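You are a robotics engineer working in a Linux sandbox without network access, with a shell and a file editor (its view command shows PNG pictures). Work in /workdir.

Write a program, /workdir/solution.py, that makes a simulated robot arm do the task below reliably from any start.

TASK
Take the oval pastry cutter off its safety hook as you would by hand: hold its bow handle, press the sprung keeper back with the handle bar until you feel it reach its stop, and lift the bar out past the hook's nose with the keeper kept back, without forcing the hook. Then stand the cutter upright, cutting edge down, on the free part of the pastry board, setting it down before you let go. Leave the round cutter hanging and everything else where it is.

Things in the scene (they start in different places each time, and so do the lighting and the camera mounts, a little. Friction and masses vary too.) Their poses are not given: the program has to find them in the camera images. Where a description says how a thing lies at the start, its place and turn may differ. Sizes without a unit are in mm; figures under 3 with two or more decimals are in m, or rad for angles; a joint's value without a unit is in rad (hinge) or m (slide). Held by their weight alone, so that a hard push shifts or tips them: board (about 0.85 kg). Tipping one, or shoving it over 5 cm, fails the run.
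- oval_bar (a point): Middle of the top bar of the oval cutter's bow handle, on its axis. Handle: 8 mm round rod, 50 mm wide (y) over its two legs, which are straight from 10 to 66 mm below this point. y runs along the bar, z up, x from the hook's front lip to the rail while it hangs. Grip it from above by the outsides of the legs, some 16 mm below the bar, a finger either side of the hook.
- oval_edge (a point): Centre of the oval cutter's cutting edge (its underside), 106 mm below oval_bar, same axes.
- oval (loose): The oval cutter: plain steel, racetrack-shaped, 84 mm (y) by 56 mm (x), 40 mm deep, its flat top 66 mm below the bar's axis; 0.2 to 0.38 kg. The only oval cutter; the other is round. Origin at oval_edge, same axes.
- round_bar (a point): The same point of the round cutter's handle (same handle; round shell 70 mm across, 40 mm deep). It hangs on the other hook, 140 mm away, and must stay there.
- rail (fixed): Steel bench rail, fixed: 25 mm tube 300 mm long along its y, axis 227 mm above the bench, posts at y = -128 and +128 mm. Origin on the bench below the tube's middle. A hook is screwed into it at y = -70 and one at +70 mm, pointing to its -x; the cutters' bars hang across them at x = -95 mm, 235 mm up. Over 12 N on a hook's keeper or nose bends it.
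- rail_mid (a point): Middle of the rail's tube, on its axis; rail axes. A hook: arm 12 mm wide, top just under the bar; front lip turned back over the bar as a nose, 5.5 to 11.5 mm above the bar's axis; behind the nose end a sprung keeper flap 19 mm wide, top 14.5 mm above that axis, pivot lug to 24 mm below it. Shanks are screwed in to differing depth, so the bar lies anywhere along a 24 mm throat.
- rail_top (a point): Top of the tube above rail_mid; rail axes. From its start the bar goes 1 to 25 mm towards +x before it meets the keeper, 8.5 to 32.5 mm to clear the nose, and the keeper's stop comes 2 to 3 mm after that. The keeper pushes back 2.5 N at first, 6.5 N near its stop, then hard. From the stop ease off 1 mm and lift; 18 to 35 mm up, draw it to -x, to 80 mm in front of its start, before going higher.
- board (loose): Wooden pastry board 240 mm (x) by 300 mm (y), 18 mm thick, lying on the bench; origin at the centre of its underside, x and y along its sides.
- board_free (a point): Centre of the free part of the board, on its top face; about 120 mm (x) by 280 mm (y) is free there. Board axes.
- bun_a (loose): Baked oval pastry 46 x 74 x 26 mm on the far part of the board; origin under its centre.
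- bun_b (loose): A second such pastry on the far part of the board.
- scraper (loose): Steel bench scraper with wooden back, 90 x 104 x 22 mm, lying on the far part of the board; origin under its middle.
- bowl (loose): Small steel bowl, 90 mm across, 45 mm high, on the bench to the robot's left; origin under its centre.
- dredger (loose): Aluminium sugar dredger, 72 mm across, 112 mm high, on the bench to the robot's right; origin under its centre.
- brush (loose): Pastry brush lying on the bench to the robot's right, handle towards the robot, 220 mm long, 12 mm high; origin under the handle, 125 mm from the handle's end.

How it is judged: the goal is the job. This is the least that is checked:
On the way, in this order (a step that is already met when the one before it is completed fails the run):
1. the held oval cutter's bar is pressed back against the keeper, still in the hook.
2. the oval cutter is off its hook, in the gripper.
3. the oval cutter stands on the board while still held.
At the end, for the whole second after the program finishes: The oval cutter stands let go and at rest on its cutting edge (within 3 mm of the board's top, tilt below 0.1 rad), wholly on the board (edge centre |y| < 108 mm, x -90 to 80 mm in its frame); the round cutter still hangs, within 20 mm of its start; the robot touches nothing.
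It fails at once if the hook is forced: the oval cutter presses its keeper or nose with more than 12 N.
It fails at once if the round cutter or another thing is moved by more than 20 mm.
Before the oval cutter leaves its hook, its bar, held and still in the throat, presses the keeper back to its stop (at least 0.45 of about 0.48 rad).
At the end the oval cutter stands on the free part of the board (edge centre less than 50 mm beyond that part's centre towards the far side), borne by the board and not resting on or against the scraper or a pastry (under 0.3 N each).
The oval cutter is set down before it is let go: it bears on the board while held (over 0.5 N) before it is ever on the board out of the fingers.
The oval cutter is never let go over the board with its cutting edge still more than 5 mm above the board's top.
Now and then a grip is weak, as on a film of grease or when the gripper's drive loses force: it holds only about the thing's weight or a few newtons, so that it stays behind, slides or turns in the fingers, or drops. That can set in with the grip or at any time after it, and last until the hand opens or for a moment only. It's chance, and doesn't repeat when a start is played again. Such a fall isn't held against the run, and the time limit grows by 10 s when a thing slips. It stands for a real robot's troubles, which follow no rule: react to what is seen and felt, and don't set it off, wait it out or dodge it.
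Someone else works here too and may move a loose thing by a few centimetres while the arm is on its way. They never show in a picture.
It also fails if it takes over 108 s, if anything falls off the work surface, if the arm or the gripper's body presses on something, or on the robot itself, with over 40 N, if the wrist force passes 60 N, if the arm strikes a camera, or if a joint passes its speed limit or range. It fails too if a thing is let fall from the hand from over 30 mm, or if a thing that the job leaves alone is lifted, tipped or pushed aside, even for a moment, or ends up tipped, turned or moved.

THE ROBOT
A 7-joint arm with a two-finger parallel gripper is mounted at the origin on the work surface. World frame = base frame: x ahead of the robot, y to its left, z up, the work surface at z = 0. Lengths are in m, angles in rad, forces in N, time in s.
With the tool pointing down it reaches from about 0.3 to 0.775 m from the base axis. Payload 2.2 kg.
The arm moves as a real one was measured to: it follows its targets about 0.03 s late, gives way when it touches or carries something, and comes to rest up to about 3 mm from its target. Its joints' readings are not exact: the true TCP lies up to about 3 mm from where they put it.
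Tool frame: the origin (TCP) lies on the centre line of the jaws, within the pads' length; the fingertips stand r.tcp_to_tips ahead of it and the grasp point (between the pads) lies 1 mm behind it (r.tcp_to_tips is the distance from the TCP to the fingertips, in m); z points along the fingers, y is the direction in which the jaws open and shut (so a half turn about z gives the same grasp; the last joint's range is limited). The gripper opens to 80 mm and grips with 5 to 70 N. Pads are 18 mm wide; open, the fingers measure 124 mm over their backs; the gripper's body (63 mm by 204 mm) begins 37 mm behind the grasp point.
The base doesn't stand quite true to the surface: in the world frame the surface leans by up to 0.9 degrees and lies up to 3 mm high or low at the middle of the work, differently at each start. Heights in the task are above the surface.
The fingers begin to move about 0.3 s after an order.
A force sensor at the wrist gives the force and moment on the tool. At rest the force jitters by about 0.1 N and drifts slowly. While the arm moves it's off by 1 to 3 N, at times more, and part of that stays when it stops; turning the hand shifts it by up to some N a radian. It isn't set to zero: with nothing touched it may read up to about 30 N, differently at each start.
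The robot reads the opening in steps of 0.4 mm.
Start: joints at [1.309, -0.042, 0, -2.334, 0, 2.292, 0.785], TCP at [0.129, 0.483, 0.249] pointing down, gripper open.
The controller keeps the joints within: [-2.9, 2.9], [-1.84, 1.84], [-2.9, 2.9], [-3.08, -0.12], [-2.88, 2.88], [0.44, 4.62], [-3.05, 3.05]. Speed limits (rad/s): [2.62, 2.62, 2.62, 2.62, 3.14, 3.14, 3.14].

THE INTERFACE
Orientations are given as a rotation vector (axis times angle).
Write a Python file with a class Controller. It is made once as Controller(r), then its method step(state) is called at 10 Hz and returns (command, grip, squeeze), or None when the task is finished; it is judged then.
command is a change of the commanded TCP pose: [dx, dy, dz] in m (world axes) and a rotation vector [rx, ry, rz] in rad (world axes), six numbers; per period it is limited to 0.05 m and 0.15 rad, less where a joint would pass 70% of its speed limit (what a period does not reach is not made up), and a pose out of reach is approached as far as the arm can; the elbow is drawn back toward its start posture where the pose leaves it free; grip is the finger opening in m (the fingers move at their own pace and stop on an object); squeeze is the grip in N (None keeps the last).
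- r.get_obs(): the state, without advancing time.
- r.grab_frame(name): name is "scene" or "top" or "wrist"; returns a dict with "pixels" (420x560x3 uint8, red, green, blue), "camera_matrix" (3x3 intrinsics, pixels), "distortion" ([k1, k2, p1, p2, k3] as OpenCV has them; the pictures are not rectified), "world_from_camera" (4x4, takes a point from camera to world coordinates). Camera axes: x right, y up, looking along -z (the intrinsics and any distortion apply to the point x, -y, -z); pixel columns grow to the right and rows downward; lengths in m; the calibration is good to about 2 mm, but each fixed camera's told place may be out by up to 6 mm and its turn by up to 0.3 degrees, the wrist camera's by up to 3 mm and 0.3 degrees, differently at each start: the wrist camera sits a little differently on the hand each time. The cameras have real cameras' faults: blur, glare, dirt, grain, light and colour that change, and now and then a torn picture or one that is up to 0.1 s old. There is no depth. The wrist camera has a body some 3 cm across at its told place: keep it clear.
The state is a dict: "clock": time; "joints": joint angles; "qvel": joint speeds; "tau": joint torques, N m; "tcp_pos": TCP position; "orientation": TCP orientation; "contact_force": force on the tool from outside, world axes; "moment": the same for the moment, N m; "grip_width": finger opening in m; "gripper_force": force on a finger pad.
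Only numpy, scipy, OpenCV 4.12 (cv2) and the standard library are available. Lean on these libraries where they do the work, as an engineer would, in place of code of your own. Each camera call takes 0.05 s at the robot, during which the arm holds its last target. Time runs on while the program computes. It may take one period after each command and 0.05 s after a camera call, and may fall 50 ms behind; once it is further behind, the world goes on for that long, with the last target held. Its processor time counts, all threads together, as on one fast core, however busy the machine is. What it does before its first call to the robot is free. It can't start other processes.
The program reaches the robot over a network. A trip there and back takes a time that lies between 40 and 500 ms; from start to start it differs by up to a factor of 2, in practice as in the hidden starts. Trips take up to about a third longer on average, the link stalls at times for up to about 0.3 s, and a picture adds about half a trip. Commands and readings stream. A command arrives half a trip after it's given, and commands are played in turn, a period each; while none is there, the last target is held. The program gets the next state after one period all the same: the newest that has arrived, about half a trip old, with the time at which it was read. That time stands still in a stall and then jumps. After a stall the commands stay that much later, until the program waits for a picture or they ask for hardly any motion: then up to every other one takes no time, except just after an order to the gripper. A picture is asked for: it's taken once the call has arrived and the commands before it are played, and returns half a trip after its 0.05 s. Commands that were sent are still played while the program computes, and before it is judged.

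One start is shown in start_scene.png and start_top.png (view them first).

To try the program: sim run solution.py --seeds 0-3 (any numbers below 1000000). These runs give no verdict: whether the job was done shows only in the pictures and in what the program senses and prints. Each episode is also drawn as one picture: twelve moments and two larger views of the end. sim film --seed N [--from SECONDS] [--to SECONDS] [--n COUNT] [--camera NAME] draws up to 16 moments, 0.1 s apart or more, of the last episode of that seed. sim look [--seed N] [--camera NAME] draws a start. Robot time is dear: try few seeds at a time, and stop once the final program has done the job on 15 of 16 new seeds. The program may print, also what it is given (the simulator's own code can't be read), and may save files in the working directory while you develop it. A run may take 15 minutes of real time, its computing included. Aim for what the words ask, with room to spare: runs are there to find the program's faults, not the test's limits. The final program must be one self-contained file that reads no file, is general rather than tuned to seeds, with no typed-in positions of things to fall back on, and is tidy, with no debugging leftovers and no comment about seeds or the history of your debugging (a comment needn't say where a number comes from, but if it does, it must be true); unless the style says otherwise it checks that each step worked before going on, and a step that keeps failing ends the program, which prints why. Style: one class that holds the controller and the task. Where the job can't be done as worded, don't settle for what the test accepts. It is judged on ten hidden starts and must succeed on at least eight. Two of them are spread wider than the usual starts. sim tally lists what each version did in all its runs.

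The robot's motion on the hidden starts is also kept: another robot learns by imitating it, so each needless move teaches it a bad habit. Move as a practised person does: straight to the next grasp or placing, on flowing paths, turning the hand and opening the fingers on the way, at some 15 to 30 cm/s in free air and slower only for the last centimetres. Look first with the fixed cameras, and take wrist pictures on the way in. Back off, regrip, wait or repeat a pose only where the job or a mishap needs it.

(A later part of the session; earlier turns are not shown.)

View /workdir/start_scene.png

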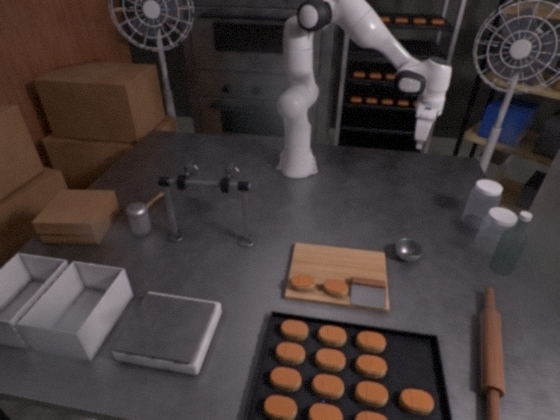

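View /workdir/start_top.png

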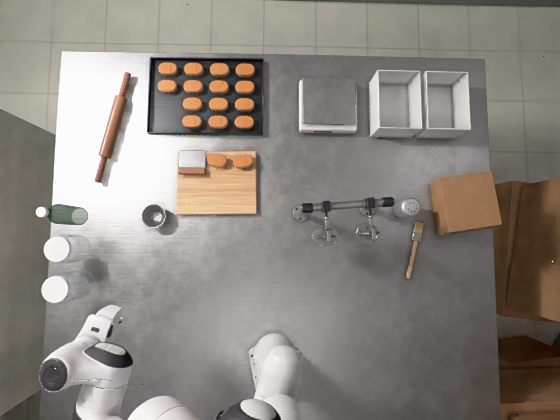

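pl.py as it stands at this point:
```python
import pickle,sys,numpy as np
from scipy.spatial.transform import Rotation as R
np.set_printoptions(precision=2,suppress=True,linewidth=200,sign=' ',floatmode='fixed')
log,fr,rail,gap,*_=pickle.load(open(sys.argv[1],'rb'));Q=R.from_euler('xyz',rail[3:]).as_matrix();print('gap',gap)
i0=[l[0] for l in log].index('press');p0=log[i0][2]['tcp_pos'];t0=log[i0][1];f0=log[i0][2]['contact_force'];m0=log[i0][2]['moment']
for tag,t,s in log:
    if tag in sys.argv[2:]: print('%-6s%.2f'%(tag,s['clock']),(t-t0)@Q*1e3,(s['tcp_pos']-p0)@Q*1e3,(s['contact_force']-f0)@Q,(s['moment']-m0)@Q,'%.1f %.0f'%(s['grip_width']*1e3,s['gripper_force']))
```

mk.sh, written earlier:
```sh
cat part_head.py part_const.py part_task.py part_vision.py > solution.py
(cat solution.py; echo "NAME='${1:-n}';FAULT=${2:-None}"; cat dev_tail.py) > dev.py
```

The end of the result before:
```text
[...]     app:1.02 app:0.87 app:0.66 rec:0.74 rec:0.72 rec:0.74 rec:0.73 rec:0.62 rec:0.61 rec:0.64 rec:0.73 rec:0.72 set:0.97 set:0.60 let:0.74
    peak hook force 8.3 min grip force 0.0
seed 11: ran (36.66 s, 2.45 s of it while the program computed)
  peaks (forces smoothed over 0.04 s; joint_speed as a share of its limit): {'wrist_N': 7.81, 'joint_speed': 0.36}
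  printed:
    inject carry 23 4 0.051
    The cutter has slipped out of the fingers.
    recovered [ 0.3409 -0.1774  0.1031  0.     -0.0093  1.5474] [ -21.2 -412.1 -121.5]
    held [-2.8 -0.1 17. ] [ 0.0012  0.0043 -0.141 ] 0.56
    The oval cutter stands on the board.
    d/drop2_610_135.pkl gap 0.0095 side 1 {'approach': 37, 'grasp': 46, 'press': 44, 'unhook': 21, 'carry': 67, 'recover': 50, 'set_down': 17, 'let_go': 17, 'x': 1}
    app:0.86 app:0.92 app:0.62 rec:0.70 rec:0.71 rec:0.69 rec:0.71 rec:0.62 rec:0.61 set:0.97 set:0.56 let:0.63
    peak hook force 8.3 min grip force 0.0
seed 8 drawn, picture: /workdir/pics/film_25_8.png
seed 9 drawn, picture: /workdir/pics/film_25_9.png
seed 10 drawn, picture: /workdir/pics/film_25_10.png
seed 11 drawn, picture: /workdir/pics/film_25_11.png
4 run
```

```bash
cd /workdir; sim film --seed 10 --from 21 --to 36 --n 16 --camera wrist; sh mk.sh hook "[('press',25,25,.0502),('unhook',10,12,.051),('unhook',15,12,.051),('carry',1,4,.051)]"; sim run dev.py --seeds 12-15
```

```text
picture: /workdir/pics/part_0_10.png
seed 12: ran (32.27 s, 0.9 s of it while the program computed)
  peaks (forces smoothed over 0.04 s; joint_speed as a share of its limit): {'wrist_N': 7.78, 'joint_speed': 0.32}
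  printed:
    inject press 25 25 0.0502
    The handle gives way in the fingers before the keeper's stop.
    recovered [ 0.5339 -0.2141  0.2421  0.006   0.0096  0.1573] [-73.9 -70.8   9.1]
    held [ 1.3 -2.3 15.4] [-0.0016  0.071  -0.1694] 0.52
    The oval cutter stands on the board.
    d/hook_608_-143.pkl gap 0.0185 side -1 {'approach': 48, 'grasp': 37, 'press': 76, 'unhook': 24, 'recover': 19, 'carry': 34, 'set_down': 18, 'let_go': 18, 'x': 1}
    app:0.91 app:0.83 app:0.62 set:0.96 set:0.52 let:0.65
    peak hook force 7.8 min grip force 0.0
seed 13: ran (36.06 s, 0.83 s of it while the program computed)
  peaks (forces smoothed over 0.04 s; joint_speed as a share of its limit): {'wrist_N': 8.67, 'joint_speed': 0.36}
  printed:
    inject unhook 10 12 0.051
    The cutter did not come up with the hand.
    recovered [ 0.5488 -0.1386  0.2384 -0.0047  0.1025  0.3992] [-69.8 -72.1   9.5]
    held [-0.2 -1.8 16.2] [-0.0015  0.0882 -0.1555] 0.64
    The oval cutter stands on the board.
    d/hook_579_-43.pkl gap 0.0225 side -1 {'approach': 45, 'grasp': 39, 'press': 96, 'unhook': 43, 'recover': 19, 'carry': 36, 'set_down': 16, 'let_go': 17, 'x': 1}
    app:0.88 app:0.94 app:0.69 set:0.86 set:0.64 let:0.66
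    peak hook force 8.7 min grip force 0.0
seed 14: ran (30.71 s, 0.96 s of it while the program computed)
  peaks (forces smoothed over 0.04 s; joint_speed as a share of its limit): {'wrist_N': 7.58, 'joint_speed': 0.32}
  printed:
    inject carry 1 4 0.051
    The cutter has slipped out of the fingers.
    recovered [ 0.6101 -0.2294  0.2583 -0.0194 -0.0109  0.6497] [-89.1 -71.   27.4]
    held [-8.2 -3.2 12.9] [-0.0002  0.0478  0.093 ] 0.59
    The oval cutter stands on the board.
    d/hook_639_-119.pkl gap 0.0145 side -1 {'approach': 49, 'grasp': 35, 'press': 46, 'unhook': 28, 'carry': 46, 'recover': 26, 'set_down': 17, 'let_go': 17, 'x': 1}
    app:0.90 app:0.99 app:0.68 set:0.95 set:0.59 let:0.69
    peak hook force 7.6 min grip force 0.0
seed 15: ran (29.77 s, 0.89 s of it while the program computed)
  peaks (forces smoothed over 0.04 s; joint_speed as a share of its limit): {'wrist_N': 8.55, 'joint_speed': 0.3}
  printed:
    inject unhook 15 12 0.051
    The cutter did not come up with the hand.
    recovered [ 0.4887  0.243   0.2374  0.0075  0.0259 -0.4955] [-60.3  71.5   9.1]
    held [ 0.6  0.1 13.8] [-0.0004  0.0492 -0.0526] 0.54
    The oval cutter stands on the board.
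    d/hook_511_152.pkl gap 0.018000000000000002 side 1 {'approach': 34, 'grasp': 36, 'press': 52, 'unhook': 41, 'recover': 17, 'carry': 37, 'set_down': 20, 'let_go': 17, 'x': 1}
    app:0.97 app:0.97 app:0.63 set:0.92 set:0.54 let:0.66
    peak hook force 8.7 min grip force 0.0
seed 12 drawn, picture: /workdir/pics/film_29_12.png
seed 13 drawn, picture: /workdir/pics/film_29_13.png
seed 14 drawn, picture: /workdir/pics/film_29_14.png
seed 15 drawn, picture: /workdir/pics/film_29_15.png
4 run
```

View /workdir/pics/part_0_10.png

```bash
cd /workdir; python3 pl.py d/hook_608_-143.pkl press unhook| cut -c1-125 | sed -n '20,110p';  python3 pl.py d/hook_639_-119.pkl unhook carry grasp| cut -c1-125 | sed -n '36,110p'; sim film --seed 14 --from 13 --to 24 --n 16 --camera wrist
```

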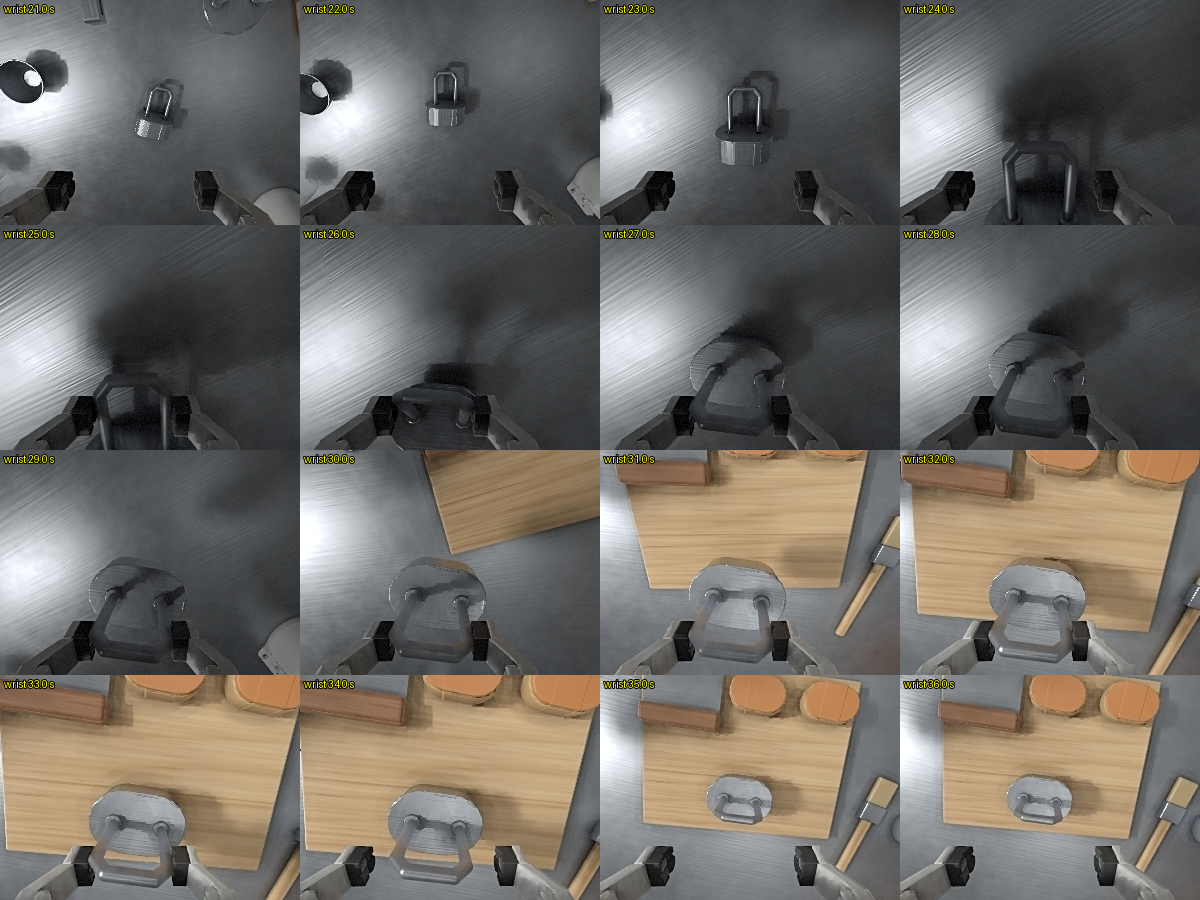

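```text
press 9.88 [24.64  0.00 -0.33] [ 20.90   0.44   0.02] [-2.40  0.51 -0.41] [ 0.11  0.45  0.00] 48.6 50
press 9.96 [25.30  0.00 -0.34] [ 21.04   0.43   0.03] [-3.13  0.70 -0.45] [ 0.12  0.62  0.01] 48.6 50
press 10.10 [25.90  0.00 -0.35] [ 21.99   0.40   0.03] [-3.58  0.66 -0.32] [ 0.10  0.71 -0.00] 48.6 50
press 10.21 [26.50  0.00 -0.36] [ 22.69   0.37   0.04] [-3.64  0.50  0.02] [ 0.11  0.76  0.01] 48.6 50
press 10.30 [27.10  0.00 -0.37] [ 23.13   0.37   0.04] [-3.81  0.62 -0.31] [ 0.11  0.78  0.00] 48.6 50
press 10.41 [27.70  0.00 -0.37] [ 23.65   0.37   0.04] [-4.16  0.75  0.05] [ 0.12  0.82  0.02] 48.6 50
press 10.50 [28.30  0.00 -0.38] [ 24.11   0.37   0.04] [-4.37  0.81  0.15] [ 0.13  0.88 -0.00] 48.6 50
press 10.61 [28.90  0.00 -0.39] [ 24.63   0.38   0.04] [-4.91  0.81  0.13] [ 0.12  0.94  0.00] 48.6 50
press 10.71 [29.50  0.00 -0.40] [ 25.08   0.38   0.03] [-5.26  0.65  0.34] [ 0.15  0.98  0.02] 48.6 50
press 10.80 [30.10  0.00 -0.41] [ 25.50   0.35   0.03] [-4.90  0.67  0.47] [ 0.14  1.02  0.01] 48.6 50
press 10.92 [30.65  0.00 -0.41] [ 26.10   0.30   0.03] [-5.52  0.29  0.29] [ 0.15  1.07  0.02] 48.6 50
press 11.02 [31.13  0.00 -0.42] [ 26.59   0.26   0.03] [-5.55 -0.11  0.61] [ 0.05  1.09 -0.01] 49.0 28
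press 11.11 [31.54  0.00 -0.42] [ 27.69   0.13   0.14] [-0.64 -0.12 -1.03] [ 0.02  0.10 -0.00] 50.2 0
press 11.17 [32.41  0.00 -0.44] [ 29.71   0.34   0.65] [-0.23 -0.47 -0.62] [-0.04  0.08 -0.01] 50.2 0
press 11.32 [33.29  0.00 -0.45] [ 31.00   0.56   0.20] [-0.21  0.30 -0.65] [ 0.07  0.01  0.00] 50.2 0
press 11.42 [34.21  0.00 -0.46] [ 31.27   0.35   0.29] [-0.40  0.20 -0.50] [ 0.06  0.04 -0.01] 50.2 0
press 11.51 [35.12  0.00 -0.47] [ 32.32   0.38   0.54] [-0.26 -0.04 -0.27] [ 0.06  0.04  0.00] 50.2 0
unhook11.57 [36.02  0.00 -0.49] [ 32.99   0.48   0.38] [-0.08  0.29  0.06] [ 0.05  0.01 -0.00] 50.2 0
unhook11.71 [33.77  0.00 -0.45] [ 34.03   0.45   0.08] [-0.10  0.56 -0.44] [ 0.05  0.04  0.01] 50.2 0
unhook11.82 [29.02  0.00 -0.39] [ 35.04   0.38   0.24] [-0.27  0.29 -0.37] [ 0.05  0.04  0.01] 50.2 0
unhook11.88 [24.28  0.00 -0.33] [ 35.40   0.39   0.25] [ 0.51  0.54 -0.21] [ 0.04 -0.02  0.00] 50.2 0
press 16.88 [20.90 -0.69  1.06] [20.93 -0.47  1.37] [-0.35  0.38 -0.25] [ 0.06  0.03 -0.03] 48.6 50
press 16.98 [21.81 -0.69  1.05] [20.93 -0.48  1.36] [-0.37  0.30 -0.32] [ 0.09  0.03 -0.04] 48.6 50
press 17.07 [22.72 -0.69  1.04] [20.93 -0.48  1.37] [-0.33  0.44 -0.52] [ 0.07  0.04 -0.05] 48.6 50
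press 17.18 [23.62 -0.69  1.02] [20.95 -0.45  1.38] [-0.39 -0.15 -0.51] [ 0.01  0.08 -0.03] 48.6 50
press 17.27 [24.50 -0.69  1.01] [21.14 -0.33  1.41] [-0.60 -0.05 -1.24] [ 0.03  0.08 -0.04] 48.6 50
press 17.37 [25.38 -0.69  1.00] [21.79 -0.27  1.39] [-2.48  0.55 -0.21] [ 0.11  0.45 -0.05] 48.6 50
press 17.47 [26.04 -0.69  0.99] [21.98 -0.38  1.40] [-3.50  0.31 -0.03] [ 0.08  0.62 -0.05] 48.6 50
press 17.56 [26.64 -0.69  0.98] [22.47 -0.53  1.40] [-3.52  0.52 -0.07] [ 0.04  0.65 -0.06] 48.6 50
press 17.62 [27.24 -0.69  0.97] [23.04 -0.66  1.39] [-3.71  0.30 -0.14] [ 0.04  0.69 -0.05] 48.6 50
press 17.77 [27.84 -0.69  0.97] [23.87 -0.78  1.39] [-4.05 -0.01  0.05] [ 0.03  0.76 -0.05] 48.6 50
press 17.87 [28.44 -0.69  0.96] [24.27 -0.81  1.39] [-4.35  0.01  0.08] [ 0.03  0.78 -0.06] 48.6 50
press 17.96 [29.04 -0.69  0.95] [24.72 -0.84  1.39] [-4.22  0.13  0.17] [ 0.01  0.84 -0.06] 48.6 50
press 18.07 [29.64 -0.69  0.94] [25.26 -0.85  1.38] [-4.72 -0.02  0.17] [ 0.01  0.88 -0.06] 48.6 50
press 18.17 [30.24 -0.69  0.93] [25.75 -0.90  1.39] [-4.65  0.15  0.30] [ 0.02  0.90 -0.07] 48.6 50
press 18.26 [30.84 -0.69  0.93] [26.19 -0.95  1.38] [-4.99  0.04  0.55] [ 0.02  0.95 -0.05] 48.6 50
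press 18.38 [31.41 -0.69  0.92] [26.77 -1.02  1.38] [-5.24  0.04  0.28] [ 0.01  1.01 -0.06] 48.6 50
press 18.44 [31.91 -0.69  0.91] [27.04 -1.06  1.38] [-5.33 -0.01  0.51] [-0.00  1.02 -0.07] 48.6 50
press 18.57 [32.38 -0.69  0.91] [27.71 -1.15  1.38] [-5.72 -0.30  0.48] [-0.03  1.07 -0.06] 48.6 50
press 18.68 [32.77 -0.69  0.90] [28.17 -1.22  1.38] [-5.75 -0.47  0.58] [-0.02  1.10 -0.06] 48.6 50
press 18.78 [33.09 -0.69  0.90] [28.59 -1.27  1.38] [-5.80 -0.06  0.75] [-0.04  1.14 -0.06] 48.6 50
press 18.88 [33.37 -0.69  0.89] [28.92 -1.32  1.37] [-6.01 -0.31  0.76] [-0.05  1.16 -0.06] 48.6 50
press 18.98 [33.62 -0.69  0.89] [29.23 -1.37  1.38] [-5.57 -0.29  0.64] [-0.05  1.19 -0.08] 48.6 50
press 19.08 [33.85 -0.69  0.89] [29.49 -1.40  1.37] [-6.36 -0.16  0.73] [-0.06  1.22 -0.06] 48.6 50
press 19.17 [34.06 -0.69  0.88] [29.68 -1.43  1.38] [-6.27 -0.12  0.33] [-0.07  1.21 -0.07] 48.6 50
press 19.27 [34.28 -0.69  0.88] [29.90 -1.46  1.37] [-6.27 -0.46  0.79] [-0.05  1.23 -0.07] 48.6 50
press 19.37 [34.48 -0.69  0.88] [30.07 -1.48  1.38] [-6.27 -0.18  0.94] [-0.10  1.23 -0.07] 48.6 50
press 19.44 [34.69 -0.69  0.87] [30.21 -1.50  1.38] [-6.47 -0.47  0.77] [-0.09  1.24 -0.06] 48.6 50
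press 19.53 [34.89 -0.69  0.87] [30.39 -1.53  1.38] [-6.56 -0.29  0.66] [-0.08  1.24 -0.07] 48.6 50
press 19.68 [35.09 -0.69  0.87] [30.66 -1.56  1.38] [-6.18 -0.28  0.75] [-0.10  1.25 -0.06] 48.6 50
press 19.78 [35.28 -0.69  0.87] [30.84 -1.59  1.38] [-6.47 -0.40  0.69] [-0.09  1.27 -0.07] 48.6 50
press 19.84 [35.47 -0.69  0.86] [30.94 -1.60  1.38] [-6.28 -0.30  0.55] [-0.10  1.25 -0.06] 48.6 50
press 19.96 [35.66 -0.69  0.86] [31.14 -1.63  1.38] [-6.41 -0.30  0.78] [-0.10  1.28 -0.06] 48.6 50
press 20.07 [35.83 -0.69  0.86] [31.35 -1.65  1.39] [-6.54 -0.40  0.69] [-0.11  1.28 -0.06] 48.6 50
press 20.18 [36.01 -0.69  0.86] [31.51 -1.67  1.38] [-6.65 -0.38  0.58] [-0.11  1.30 -0.05] 48.6 50
press 20.27 [36.17 -0.69  0.85] [31.68 -1.70  1.38] [-6.52 -0.39  1.18] [-0.11  1.30 -0.06] 48.6 50
press 20.36 [36.34 -0.69  0.85] [31.80 -1.71  1.38] [-6.78 -0.13  0.73] [-0.11  1.31 -0.06] 48.6 50
press 20.46 [36.49 -0.69  0.85] [31.95 -1.73  1.38] [-6.73 -0.56  0.92] [-0.11  1.32 -0.05] 48.6 50
press 20.58 [36.65 -0.69  0.85] [32.15 -1.75  1.39] [-6.60 -0.41  0.91] [-0.13  1.30 -0.08] 48.6 50
press 20.67 [36.81 -0.69  0.85] [32.27 -1.77  1.39] [-6.58 -0.43  0.68] [-0.12  1.31 -0.06] 48.6 50
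press 20.78 [36.97 -0.69  0.84] [32.35 -1.78  1.39] [-6.75 -0.52  0.92] [-0.12  1.37 -0.05] 48.6 50
press 20.84 [37.12 -0.69  0.84] [32.36 -1.78  1.39] [-7.03 -0.21  0.93] [-0.10  1.40 -0.07] 48.6 50
unhook20.98 [37.27 -0.69  0.84] [32.43 -1.79  1.39] [-7.35 -0.35  1.20] [-0.11  1.48 -0.06] 48.6 50
unhook21.04 [36.27 -0.69  0.85] [32.46 -1.79  1.39] [-7.62 -0.19  0.94] [-0.12  1.48 -0.08] 48.6 50
unhook21.18 [35.27 -0.69  0.87] [32.49 -1.80  1.40] [-7.87 -0.22  0.97] [-0.10  1.54 -0.07] 48.6 50
unhook21.26 [34.27 -0.69  0.88] [32.49 -1.80  1.39] [-7.62 -0.16  1.16] [-0.10  1.53 -0.07] 48.6 50
unhook21.37 [34.29 -0.70  1.78] [32.46 -1.79  1.37] [-7.39 -0.40  1.06] [-0.13  1.45 -0.07] 48.6 50
unhook21.48 [34.30 -0.71  2.68] [32.37 -1.80  1.34] [-6.29 -0.41  1.71] [-0.13  1.25 -0.05] 48.6 50
unhook21.57 [34.31 -0.72  3.58] [32.13 -1.79  1.42] [-5.99 -0.72  0.41] [-0.16  1.15 -0.07] 48.6 50
unhook21.66 [34.32 -0.73  4.48] [32.00 -1.79  1.55] [-6.40 -0.73 -0.36] [-0.17  1.18 -0.07] 48.6 50
unhook21.76 [34.34 -0.74  5.38] [31.92 -1.81  1.74] [-6.38 -0.90 -1.15] [-0.16  1.20 -0.06] 48.6 50
unhook21.88 [34.35 -0.74  6.28] [31.98 -1.84  2.85] [-4.98 -0.37 -0.12] [-0.12  1.05 -0.06] 48.6 50
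unhook21.97 [34.36 -0.75  7.18] [32.16 -1.92  4.37] [-4.39 -0.31 -0.27] [-0.16  0.90 -0.06] 48.6 50
unhook22.07 [34.37 -0.76  8.08] [31.96 -1.85  4.91] [-4.64 -0.89 -0.86] [-0.18  0.90 -0.07] 48.6 50
unhook22.18 [34.40 -0.78  9.88] [31.98 -1.86  5.13] [-4.64 -0.47 -1.58] [-0.14  0.91 -0.07] 48.6 50
unhook22.23 [34.45 -0.82 14.06] [31.96 -1.85  5.39] [-4.57 -0.45 -1.87] [-0.12  0.88 -0.05] 48.6 50
unhook22.34 [34.51 -0.86 18.30] [32.02 -1.85  6.26] [-4.23 -0.56 -2.78] [-0.10  0.74 -0.06] 48.6 50
unhook22.48 [34.57 -0.90 22.55] [32.83 -1.68  8.74] [-2.55 -0.07 -4.03] [-0.05  0.50 -0.07] 48.6 50
unhook22.57 [34.62 -0.94 26.73] [33.01 -1.64 13.46] [-3.35 -0.77 -3.50] [-0.04  0.60 -0.05] 48.6 50
unhook22.68 [34.65 -0.96 28.53] [33.40 -1.75 19.51] [-1.04  0.46 -1.23] [ 0.01  0.18 -0.04] 48.6 50
unhook22.77 [34.65 -0.96 28.53] [34.61 -1.36 24.10] [-0.31  0.39 -2.59] [ 0.06 -0.06 -0.05] 48.6 50
unhook22.88 [34.65 -0.96 28.53] [34.64 -1.12 26.24] [-0.14  0.22 -2.49] [ 0.04  0.02 -0.04] 48.6 50
unhook14.29 [26.85 -0.29 28.93] [27.27 -0.11 24.04] [ 0.36  0.10 -2.70] [ 0.04 -0.04 -0.01] 48.6 50
unhook14.40 [26.85 -0.29 28.93] [27.06 -0.36 27.00] [-0.08 -0.08 -2.74] [-0.01  0.01  0.00] 48.6 50
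carry 14.47 [26.85 -0.29 28.93] [26.81 -0.50 28.10] [-0.53  0.24 -1.96] [-0.01  0.02  0.01] 48.6 50
carry 14.59 [22.79 -0.29 28.93] [26.76 -0.35 28.11] [-0.31 -0.08 -2.81] [ 0.01  0.01 -0.01] 48.6 50
carry 14.69 [16.95 -0.29 28.93] [26.80 -0.32 28.11] [-0.16 -0.01 -2.40] [-0.00  0.02 -0.00] 48.6 50
carry 14.79 [ 5.17 -0.29 28.93] [25.81 -0.49 27.78] [ 0.70  0.25 -2.67] [-0.01 -0.10 -0.00] 48.6 50
carry 14.87 [-11.64  -0.29  28.93] [22.27 -0.62 27.25] [ 0.55 -0.38 -2.65] [ 0.01 -0.08 -0.01] 48.6 50
carry 14.98 [-33.09  -0.29  28.93] [12.28 -1.09 27.65] [ 0.46 -0.00 -1.83] [-0.01 -0.13 -0.00] 48.6 50
carry 15.08 [-54.14   0.60  28.94] [-2.46 -1.62 28.49] [ 1.14 -0.86  0.34] [ 0.01 -0.09  0.02] 50.6 0
carry 15.19 [-69.49   6.61  29.00] [-24.70  -2.27  30.08] [ 0.69  0.59  0.56] [ 0.01 -0.06 -0.00] 51.0 0
carry 15.29 [-79.06  18.23  29.11] [-47.88  -2.02  30.06] [ 0.27  0.02 -0.54] [-0.01  0.03 -0.01] 51.0 0
carry 15.38 [-83.04  35.73  29.29] [-65.66   0.47  29.54] [-1.83 -0.98 -0.15] [-0.09  0.14 -0.01] 51.0 0
carry 15.49 [-83.15  58.61  29.52] [-77.49  10.51  29.45] [-1.18 -1.96  0.68] [-0.10  0.12 -0.00] 45.4 0
carry 15.56 [-83.14  84.84  29.78] [-81.01  20.43  29.74] [-0.83 -1.75  0.10] [-0.09  0.06 -0.01] 41.5 0
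carry 15.69 [-83.14 103.20  29.97] [-83.22  47.40  30.35] [-0.93 -0.77 -0.19] [-0.08  0.07  0.00] 39.9 0
carry 15.79 [-83.14 113.70  30.07] [-81.56  73.29  30.61] [ 0.50 -0.05 -0.86] [-0.05 -0.02 -0.02] 39.9 0
grasp 18.74 [ 0.04 -0.16 68.00] [-2.05  2.39 67.70] [ 0.06 -0.33  0.30] [-0.04 -0.03 -0.02] 80.2 0
grasp 19.36 [ 1.92 -0.66 67.99] [ 0.01 -0.57 68.19] [-0.26 -0.14 -0.30] [ 0.02  0.02  0.00] 80.2 0
grasp 19.48 [ 4.70 -1.39 66.37] [ 0.25 -0.47 68.24] [-0.61 -0.02  0.08] [ 0.00  0.04 -0.01] 80.2 0
grasp 19.55 [ 5.81 -1.63 59.96] [ 1.41 -0.32 68.52] [-0.86  0.19  0.26] [ 0.01  0.05 -0.01] 80.2 0
grasp 19.67 [ 6.18 -1.63 49.56] [ 4.61 -0.49 66.53] [ 0.12  0.21  0.97] [-0.01 -0.02 -0.02] 80.2 0
grasp 19.77 [ 6.15 -1.51 36.79] [ 5.84 -0.80 58.22] [ 0.06  0.05  0.76] [ 0.01 -0.00 -0.01] 80.2 0
grasp 19.88 [ 6.12 -1.41 27.11] [ 6.23 -1.34 45.95] [ 0.61 -0.20  0.57] [ 0.00  0.00 -0.02] 80.2 0
grasp 19.98 [ 6.11 -1.35 21.31] [ 6.08 -1.12 33.30] [-0.37 -0.20 -0.57] [ 0.02  0.03 -0.02] 80.2 0
grasp 20.07 [ 6.10 -1.33 19.37] [ 6.11 -1.13 26.31] [ 0.20  0.20 -0.25] [ 0.01  0.00 -0.02] 80.2 0
grasp 20.18 [ 6.10 -1.33 19.37] [ 5.99 -0.91 21.65] [ 0.14 -0.07 -0.68] [ 0.03  0.01 -0.01] 80.2 0
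grasp 20.27 [ 6.10 -1.33 19.37] [ 6.05 -0.99 19.52] [-0.22 -0.09 -0.39] [ 0.01  0.01 -0.01] 80.2 0
grasp 20.31 [ 6.10 -1.33 19.37] [ 6.08 -1.03 19.43] [-0.25 -0.07 -0.20] [ 0.02  0.03 -0.01] 80.2 0
grasp 20.31 [ 6.10 -1.33 19.37] [ 6.08 -1.03 19.43] [-0.25 -0.07 -0.20] [ 0.02  0.03 -0.01] 80.2 0
grasp 20.57 [ 6.10 -1.33 19.37] [ 6.14 -1.12 19.57] [-0.28  0.10 -0.15] [ 0.02  0.00 -0.02] 79.0 0
grasp 20.65 [ 6.10 -1.33 19.37] [ 6.14 -1.12 19.58] [-0.28 -0.06 -0.08] [ 0.00  0.01 -0.00] 72.3 0
grasp 20.77 [ 6.10 -1.33 19.37] [ 6.14 -1.12 19.57] [-0.24  0.11  0.09] [ 0.01  0.00 -0.01] 60.0 0
grasp 20.88 [ 6.10 -1.33 19.37] [ 6.14 -1.12 19.57] [-0.35 -0.19 -0.08] [-0.02  0.03  0.01] 50.2 0
grasp 20.98 [ 6.10 -1.33 19.37] [ 6.10 -1.15 19.58] [ 0.10 -0.02 -0.39] [ 0.02 -0.03 -0.00] 46.6 46
unhook21.08 [ 6.10 -1.33 19.37] [ 6.16 -1.15 19.59] [-0.08  0.03 -0.01] [ 0.02 -0.04 -0.01] 46.6 46
unhook21.16 [ 6.10 -1.34 20.27] [ 6.16 -1.15 19.60] [-0.67  0.14 -0.26] [ 0.02  0.08 -0.00] 46.6 46
unhook21.27 [ 6.11 -1.35 21.17] [ 6.16 -1.17 19.61] [-0.63  0.15 -0.50] [ 0.04  0.05 -0.00] 46.6 46
unhook21.38 [ 6.11 -1.36 22.07] [ 6.19 -1.20 19.69] [-0.44 -0.14 -1.49] [ 0.04  0.01  0.00] 46.6 46
unhook21.48 [ 6.11 -1.37 22.97] [ 6.22 -1.26 19.80] [-0.52  0.14 -2.62] [ 0.01 -0.01 -0.00] 46.6 46
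unhook21.56 [ 6.11 -1.38 23.87] [ 6.32 -1.40 20.25] [-0.52 -0.19 -2.57] [-0.00 -0.02 -0.01] 46.6 46
unhook21.68 [ 6.12 -1.39 24.77] [ 6.34 -1.46 21.53] [ 0.01 -0.30 -2.53] [ 0.01 -0.02 -0.01] 46.6 46
unhook21.77 [ 6.12 -1.41 26.87] [ 6.30 -1.40 22.58] [ 0.03 -0.27 -2.23] [ 0.01 -0.01 -0.02] 46.6 46
unhook21.87 [ 6.13 -1.43 28.97] [ 6.32 -1.44 23.42] [-0.39 -0.27 -2.70] [ 0.01 -0.02 -0.01] 46.6 46
carry 21.97 [ 6.13 -1.43 28.97] [ 6.37 -1.54 25.24] [-0.24  0.17 -2.71] [-0.01 -0.02 -0.01] 46.6 46
carry 22.07 [ 2.12 -1.43 28.97] [ 6.35 -1.52 27.92] [-0.22  0.01 -2.18] [-0.01 -0.02 -0.01] 46.6 46
carry 22.17 [-3.84 -1.43 28.97] [ 6.02 -1.48 28.32] [ 0.12  0.19 -2.28] [ 0.02 -0.10  0.00] 46.6 46
carry 22.27 [-15.76  -1.43  28.97] [ 2.52 -1.76 27.40] [ 0.58  0.04 -2.30] [-0.01 -0.14 -0.00] 46.6 45
carry 22.36 [-32.65  -1.43  28.97] [-4.23 -2.07 27.33] [ 0.71 -0.41 -2.20] [ 0.02 -0.17 -0.01] 46.6 45
carry 22.48 [-52.89  -0.74  28.98] [-19.38  -2.63  28.14] [ 1.46  0.64 -2.54] [-0.00 -0.18 -0.00] 46.6 45
carry 22.57 [-68.65   4.91  29.04] [-36.74  -2.85  28.29] [ 0.99 -0.39 -2.07] [-0.02 -0.12  0.01] 46.6 45
carry 22.67 [-78.62  16.17  29.15] [-57.89  -2.11  28.21] [-0.88 -1.35 -2.52] [-0.13  0.08  0.01] 46.6 45
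carry 22.77 [-82.98  33.47  29.33] [-74.32   3.90  28.38] [-2.10 -1.44 -2.77] [-0.16  0.26 -0.01] 46.6 46
carry 22.86 [-83.15  56.19  29.55] [-79.13  13.23  28.54] [-0.34 -1.26 -2.74] [-0.15  0.02 -0.02] 46.6 46
carry 22.96 [-83.14  82.53  29.82] [-82.62  30.35  28.45] [-0.02 -0.50 -2.90] [-0.14  0.04  0.00] 46.6 46
carry 23.07 [-83.14 109.10  30.08] [-83.06  57.45  29.11] [-0.94  0.08 -3.29] [-0.10  0.04 -0.00] 46.6 46
carry 23.18 [-83.13 135.67  30.35] [-81.36  85.09  29.74] [ 0.36  0.31 -3.38] [-0.01 -0.06  0.02] 46.6 46
carry 23.27 [-83.12 162.23  30.62] [-81.29 112.65  30.07] [-0.70  0.77 -2.66] [ 0.01 -0.05 -0.01] 46.6 45
carry 23.38 [-82.69 188.75  30.88] [-82.39 138.73  30.23] [-0.98 -0.95 -1.54] [-0.02  0.01  0.00] 46.6 45
carry 23.45 [-76.89 212.75  31.11] [-82.81 158.25  30.34] [-1.37  0.41 -3.00] [-0.05  0.02  0.00] 46.6 46
carry 23.57 [-64.36 233.42  31.28] [-81.74 191.64  30.70] [-0.21 -0.69 -3.13] [ 0.05  0.09  0.00] 46.6 46
carry 23.68 [-45.28 251.35  31.41] [-76.53 216.26  31.31] [-1.19  0.55 -2.73] [ 0.09  0.18  0.01] 46.6 46
carry 23.77 [-24.92 268.43  31.53] [-63.58 237.09  31.57] [-1.47  0.13 -2.34] [ 0.09  0.17  0.01] 46.6 46
carry 23.88 [ -4.57 285.50  31.64] [-44.03 255.09  31.45] [-0.57 -0.12 -1.31] [ 0.03 -0.01  0.00] 46.6 46
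carry 23.98 [  16.34  301.88   31.75] [-23.20 272.36  31.52] [-0.98  0.04 -3.11] [ 0.02 -0.02 -0.01] 46.6 46
carry 24.07 [  38.83  315.99   31.83] [ -4.59 287.61  31.58] [-0.02 -0.76 -2.77] [ 0.02 -0.02 -0.02] 46.6 46
carry 24.18 [  62.70  327.63   31.89] [  17.64  305.21   31.71] [-1.01  0.97 -3.15] [ 0.04  0.03  0.00] 46.6 46
carry 24.27 [  87.34  337.57   31.92] [  40.17  319.95   32.00] [-0.33  0.73 -2.02] [ 0.08  0.05 -0.00] 46.6 46
carry 24.38 [ 112.00  347.47   31.96] [  64.50  331.44   31.96] [-0.44  0.90 -2.39] [ 0.06  0.02 -0.02] 46.6 46
carry 24.47 [ 135.63  356.97   30.38] [  87.21  339.68   31.40] [ 0.00  0.48 -2.13] [-0.02  0.00 -0.01] 46.6 46
carry 24.56 [ 155.16  364.90   22.52] [ 109.84  348.14   30.95] [ 0.76  0.44 -1.79] [-0.05 -0.02 -0.01] 46.6 46
carry 24.67 [ 171.48  371.61    8.01] [ 135.55  358.82   29.83] [ 0.06 -0.30 -1.00] [ 0.03 -0.09 -0.01] 46.6 46
carry 24.76 [183.30 376.55  -9.52] [ 153.47  366.80   24.01] [ 0.57  1.05 -1.53] [ 0.04 -0.10 -0.01] 46.6 45
carry 24.87 [192.07 380.23 -23.48] [ 170.27  373.88    8.17] [ 0.36 -0.02 -1.31] [ 0.06 -0.07 -0.01] 46.6 46
carry 24.98 [198.26 382.82 -33.34] [183.12 378.62 -13.17] [ 1.40  0.50 -2.72] [ 0.01 -0.09 -0.01] 46.6 45
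carry 25.07 [201.35 384.11 -38.26] [191.47 381.60 -28.68] [ 1.05 -0.25 -4.46] [-0.00 -0.05 -0.02] 46.6 45
picture: /workdir/pics/part_1_14.png
```

View /workdir/pics/part_1_14.png

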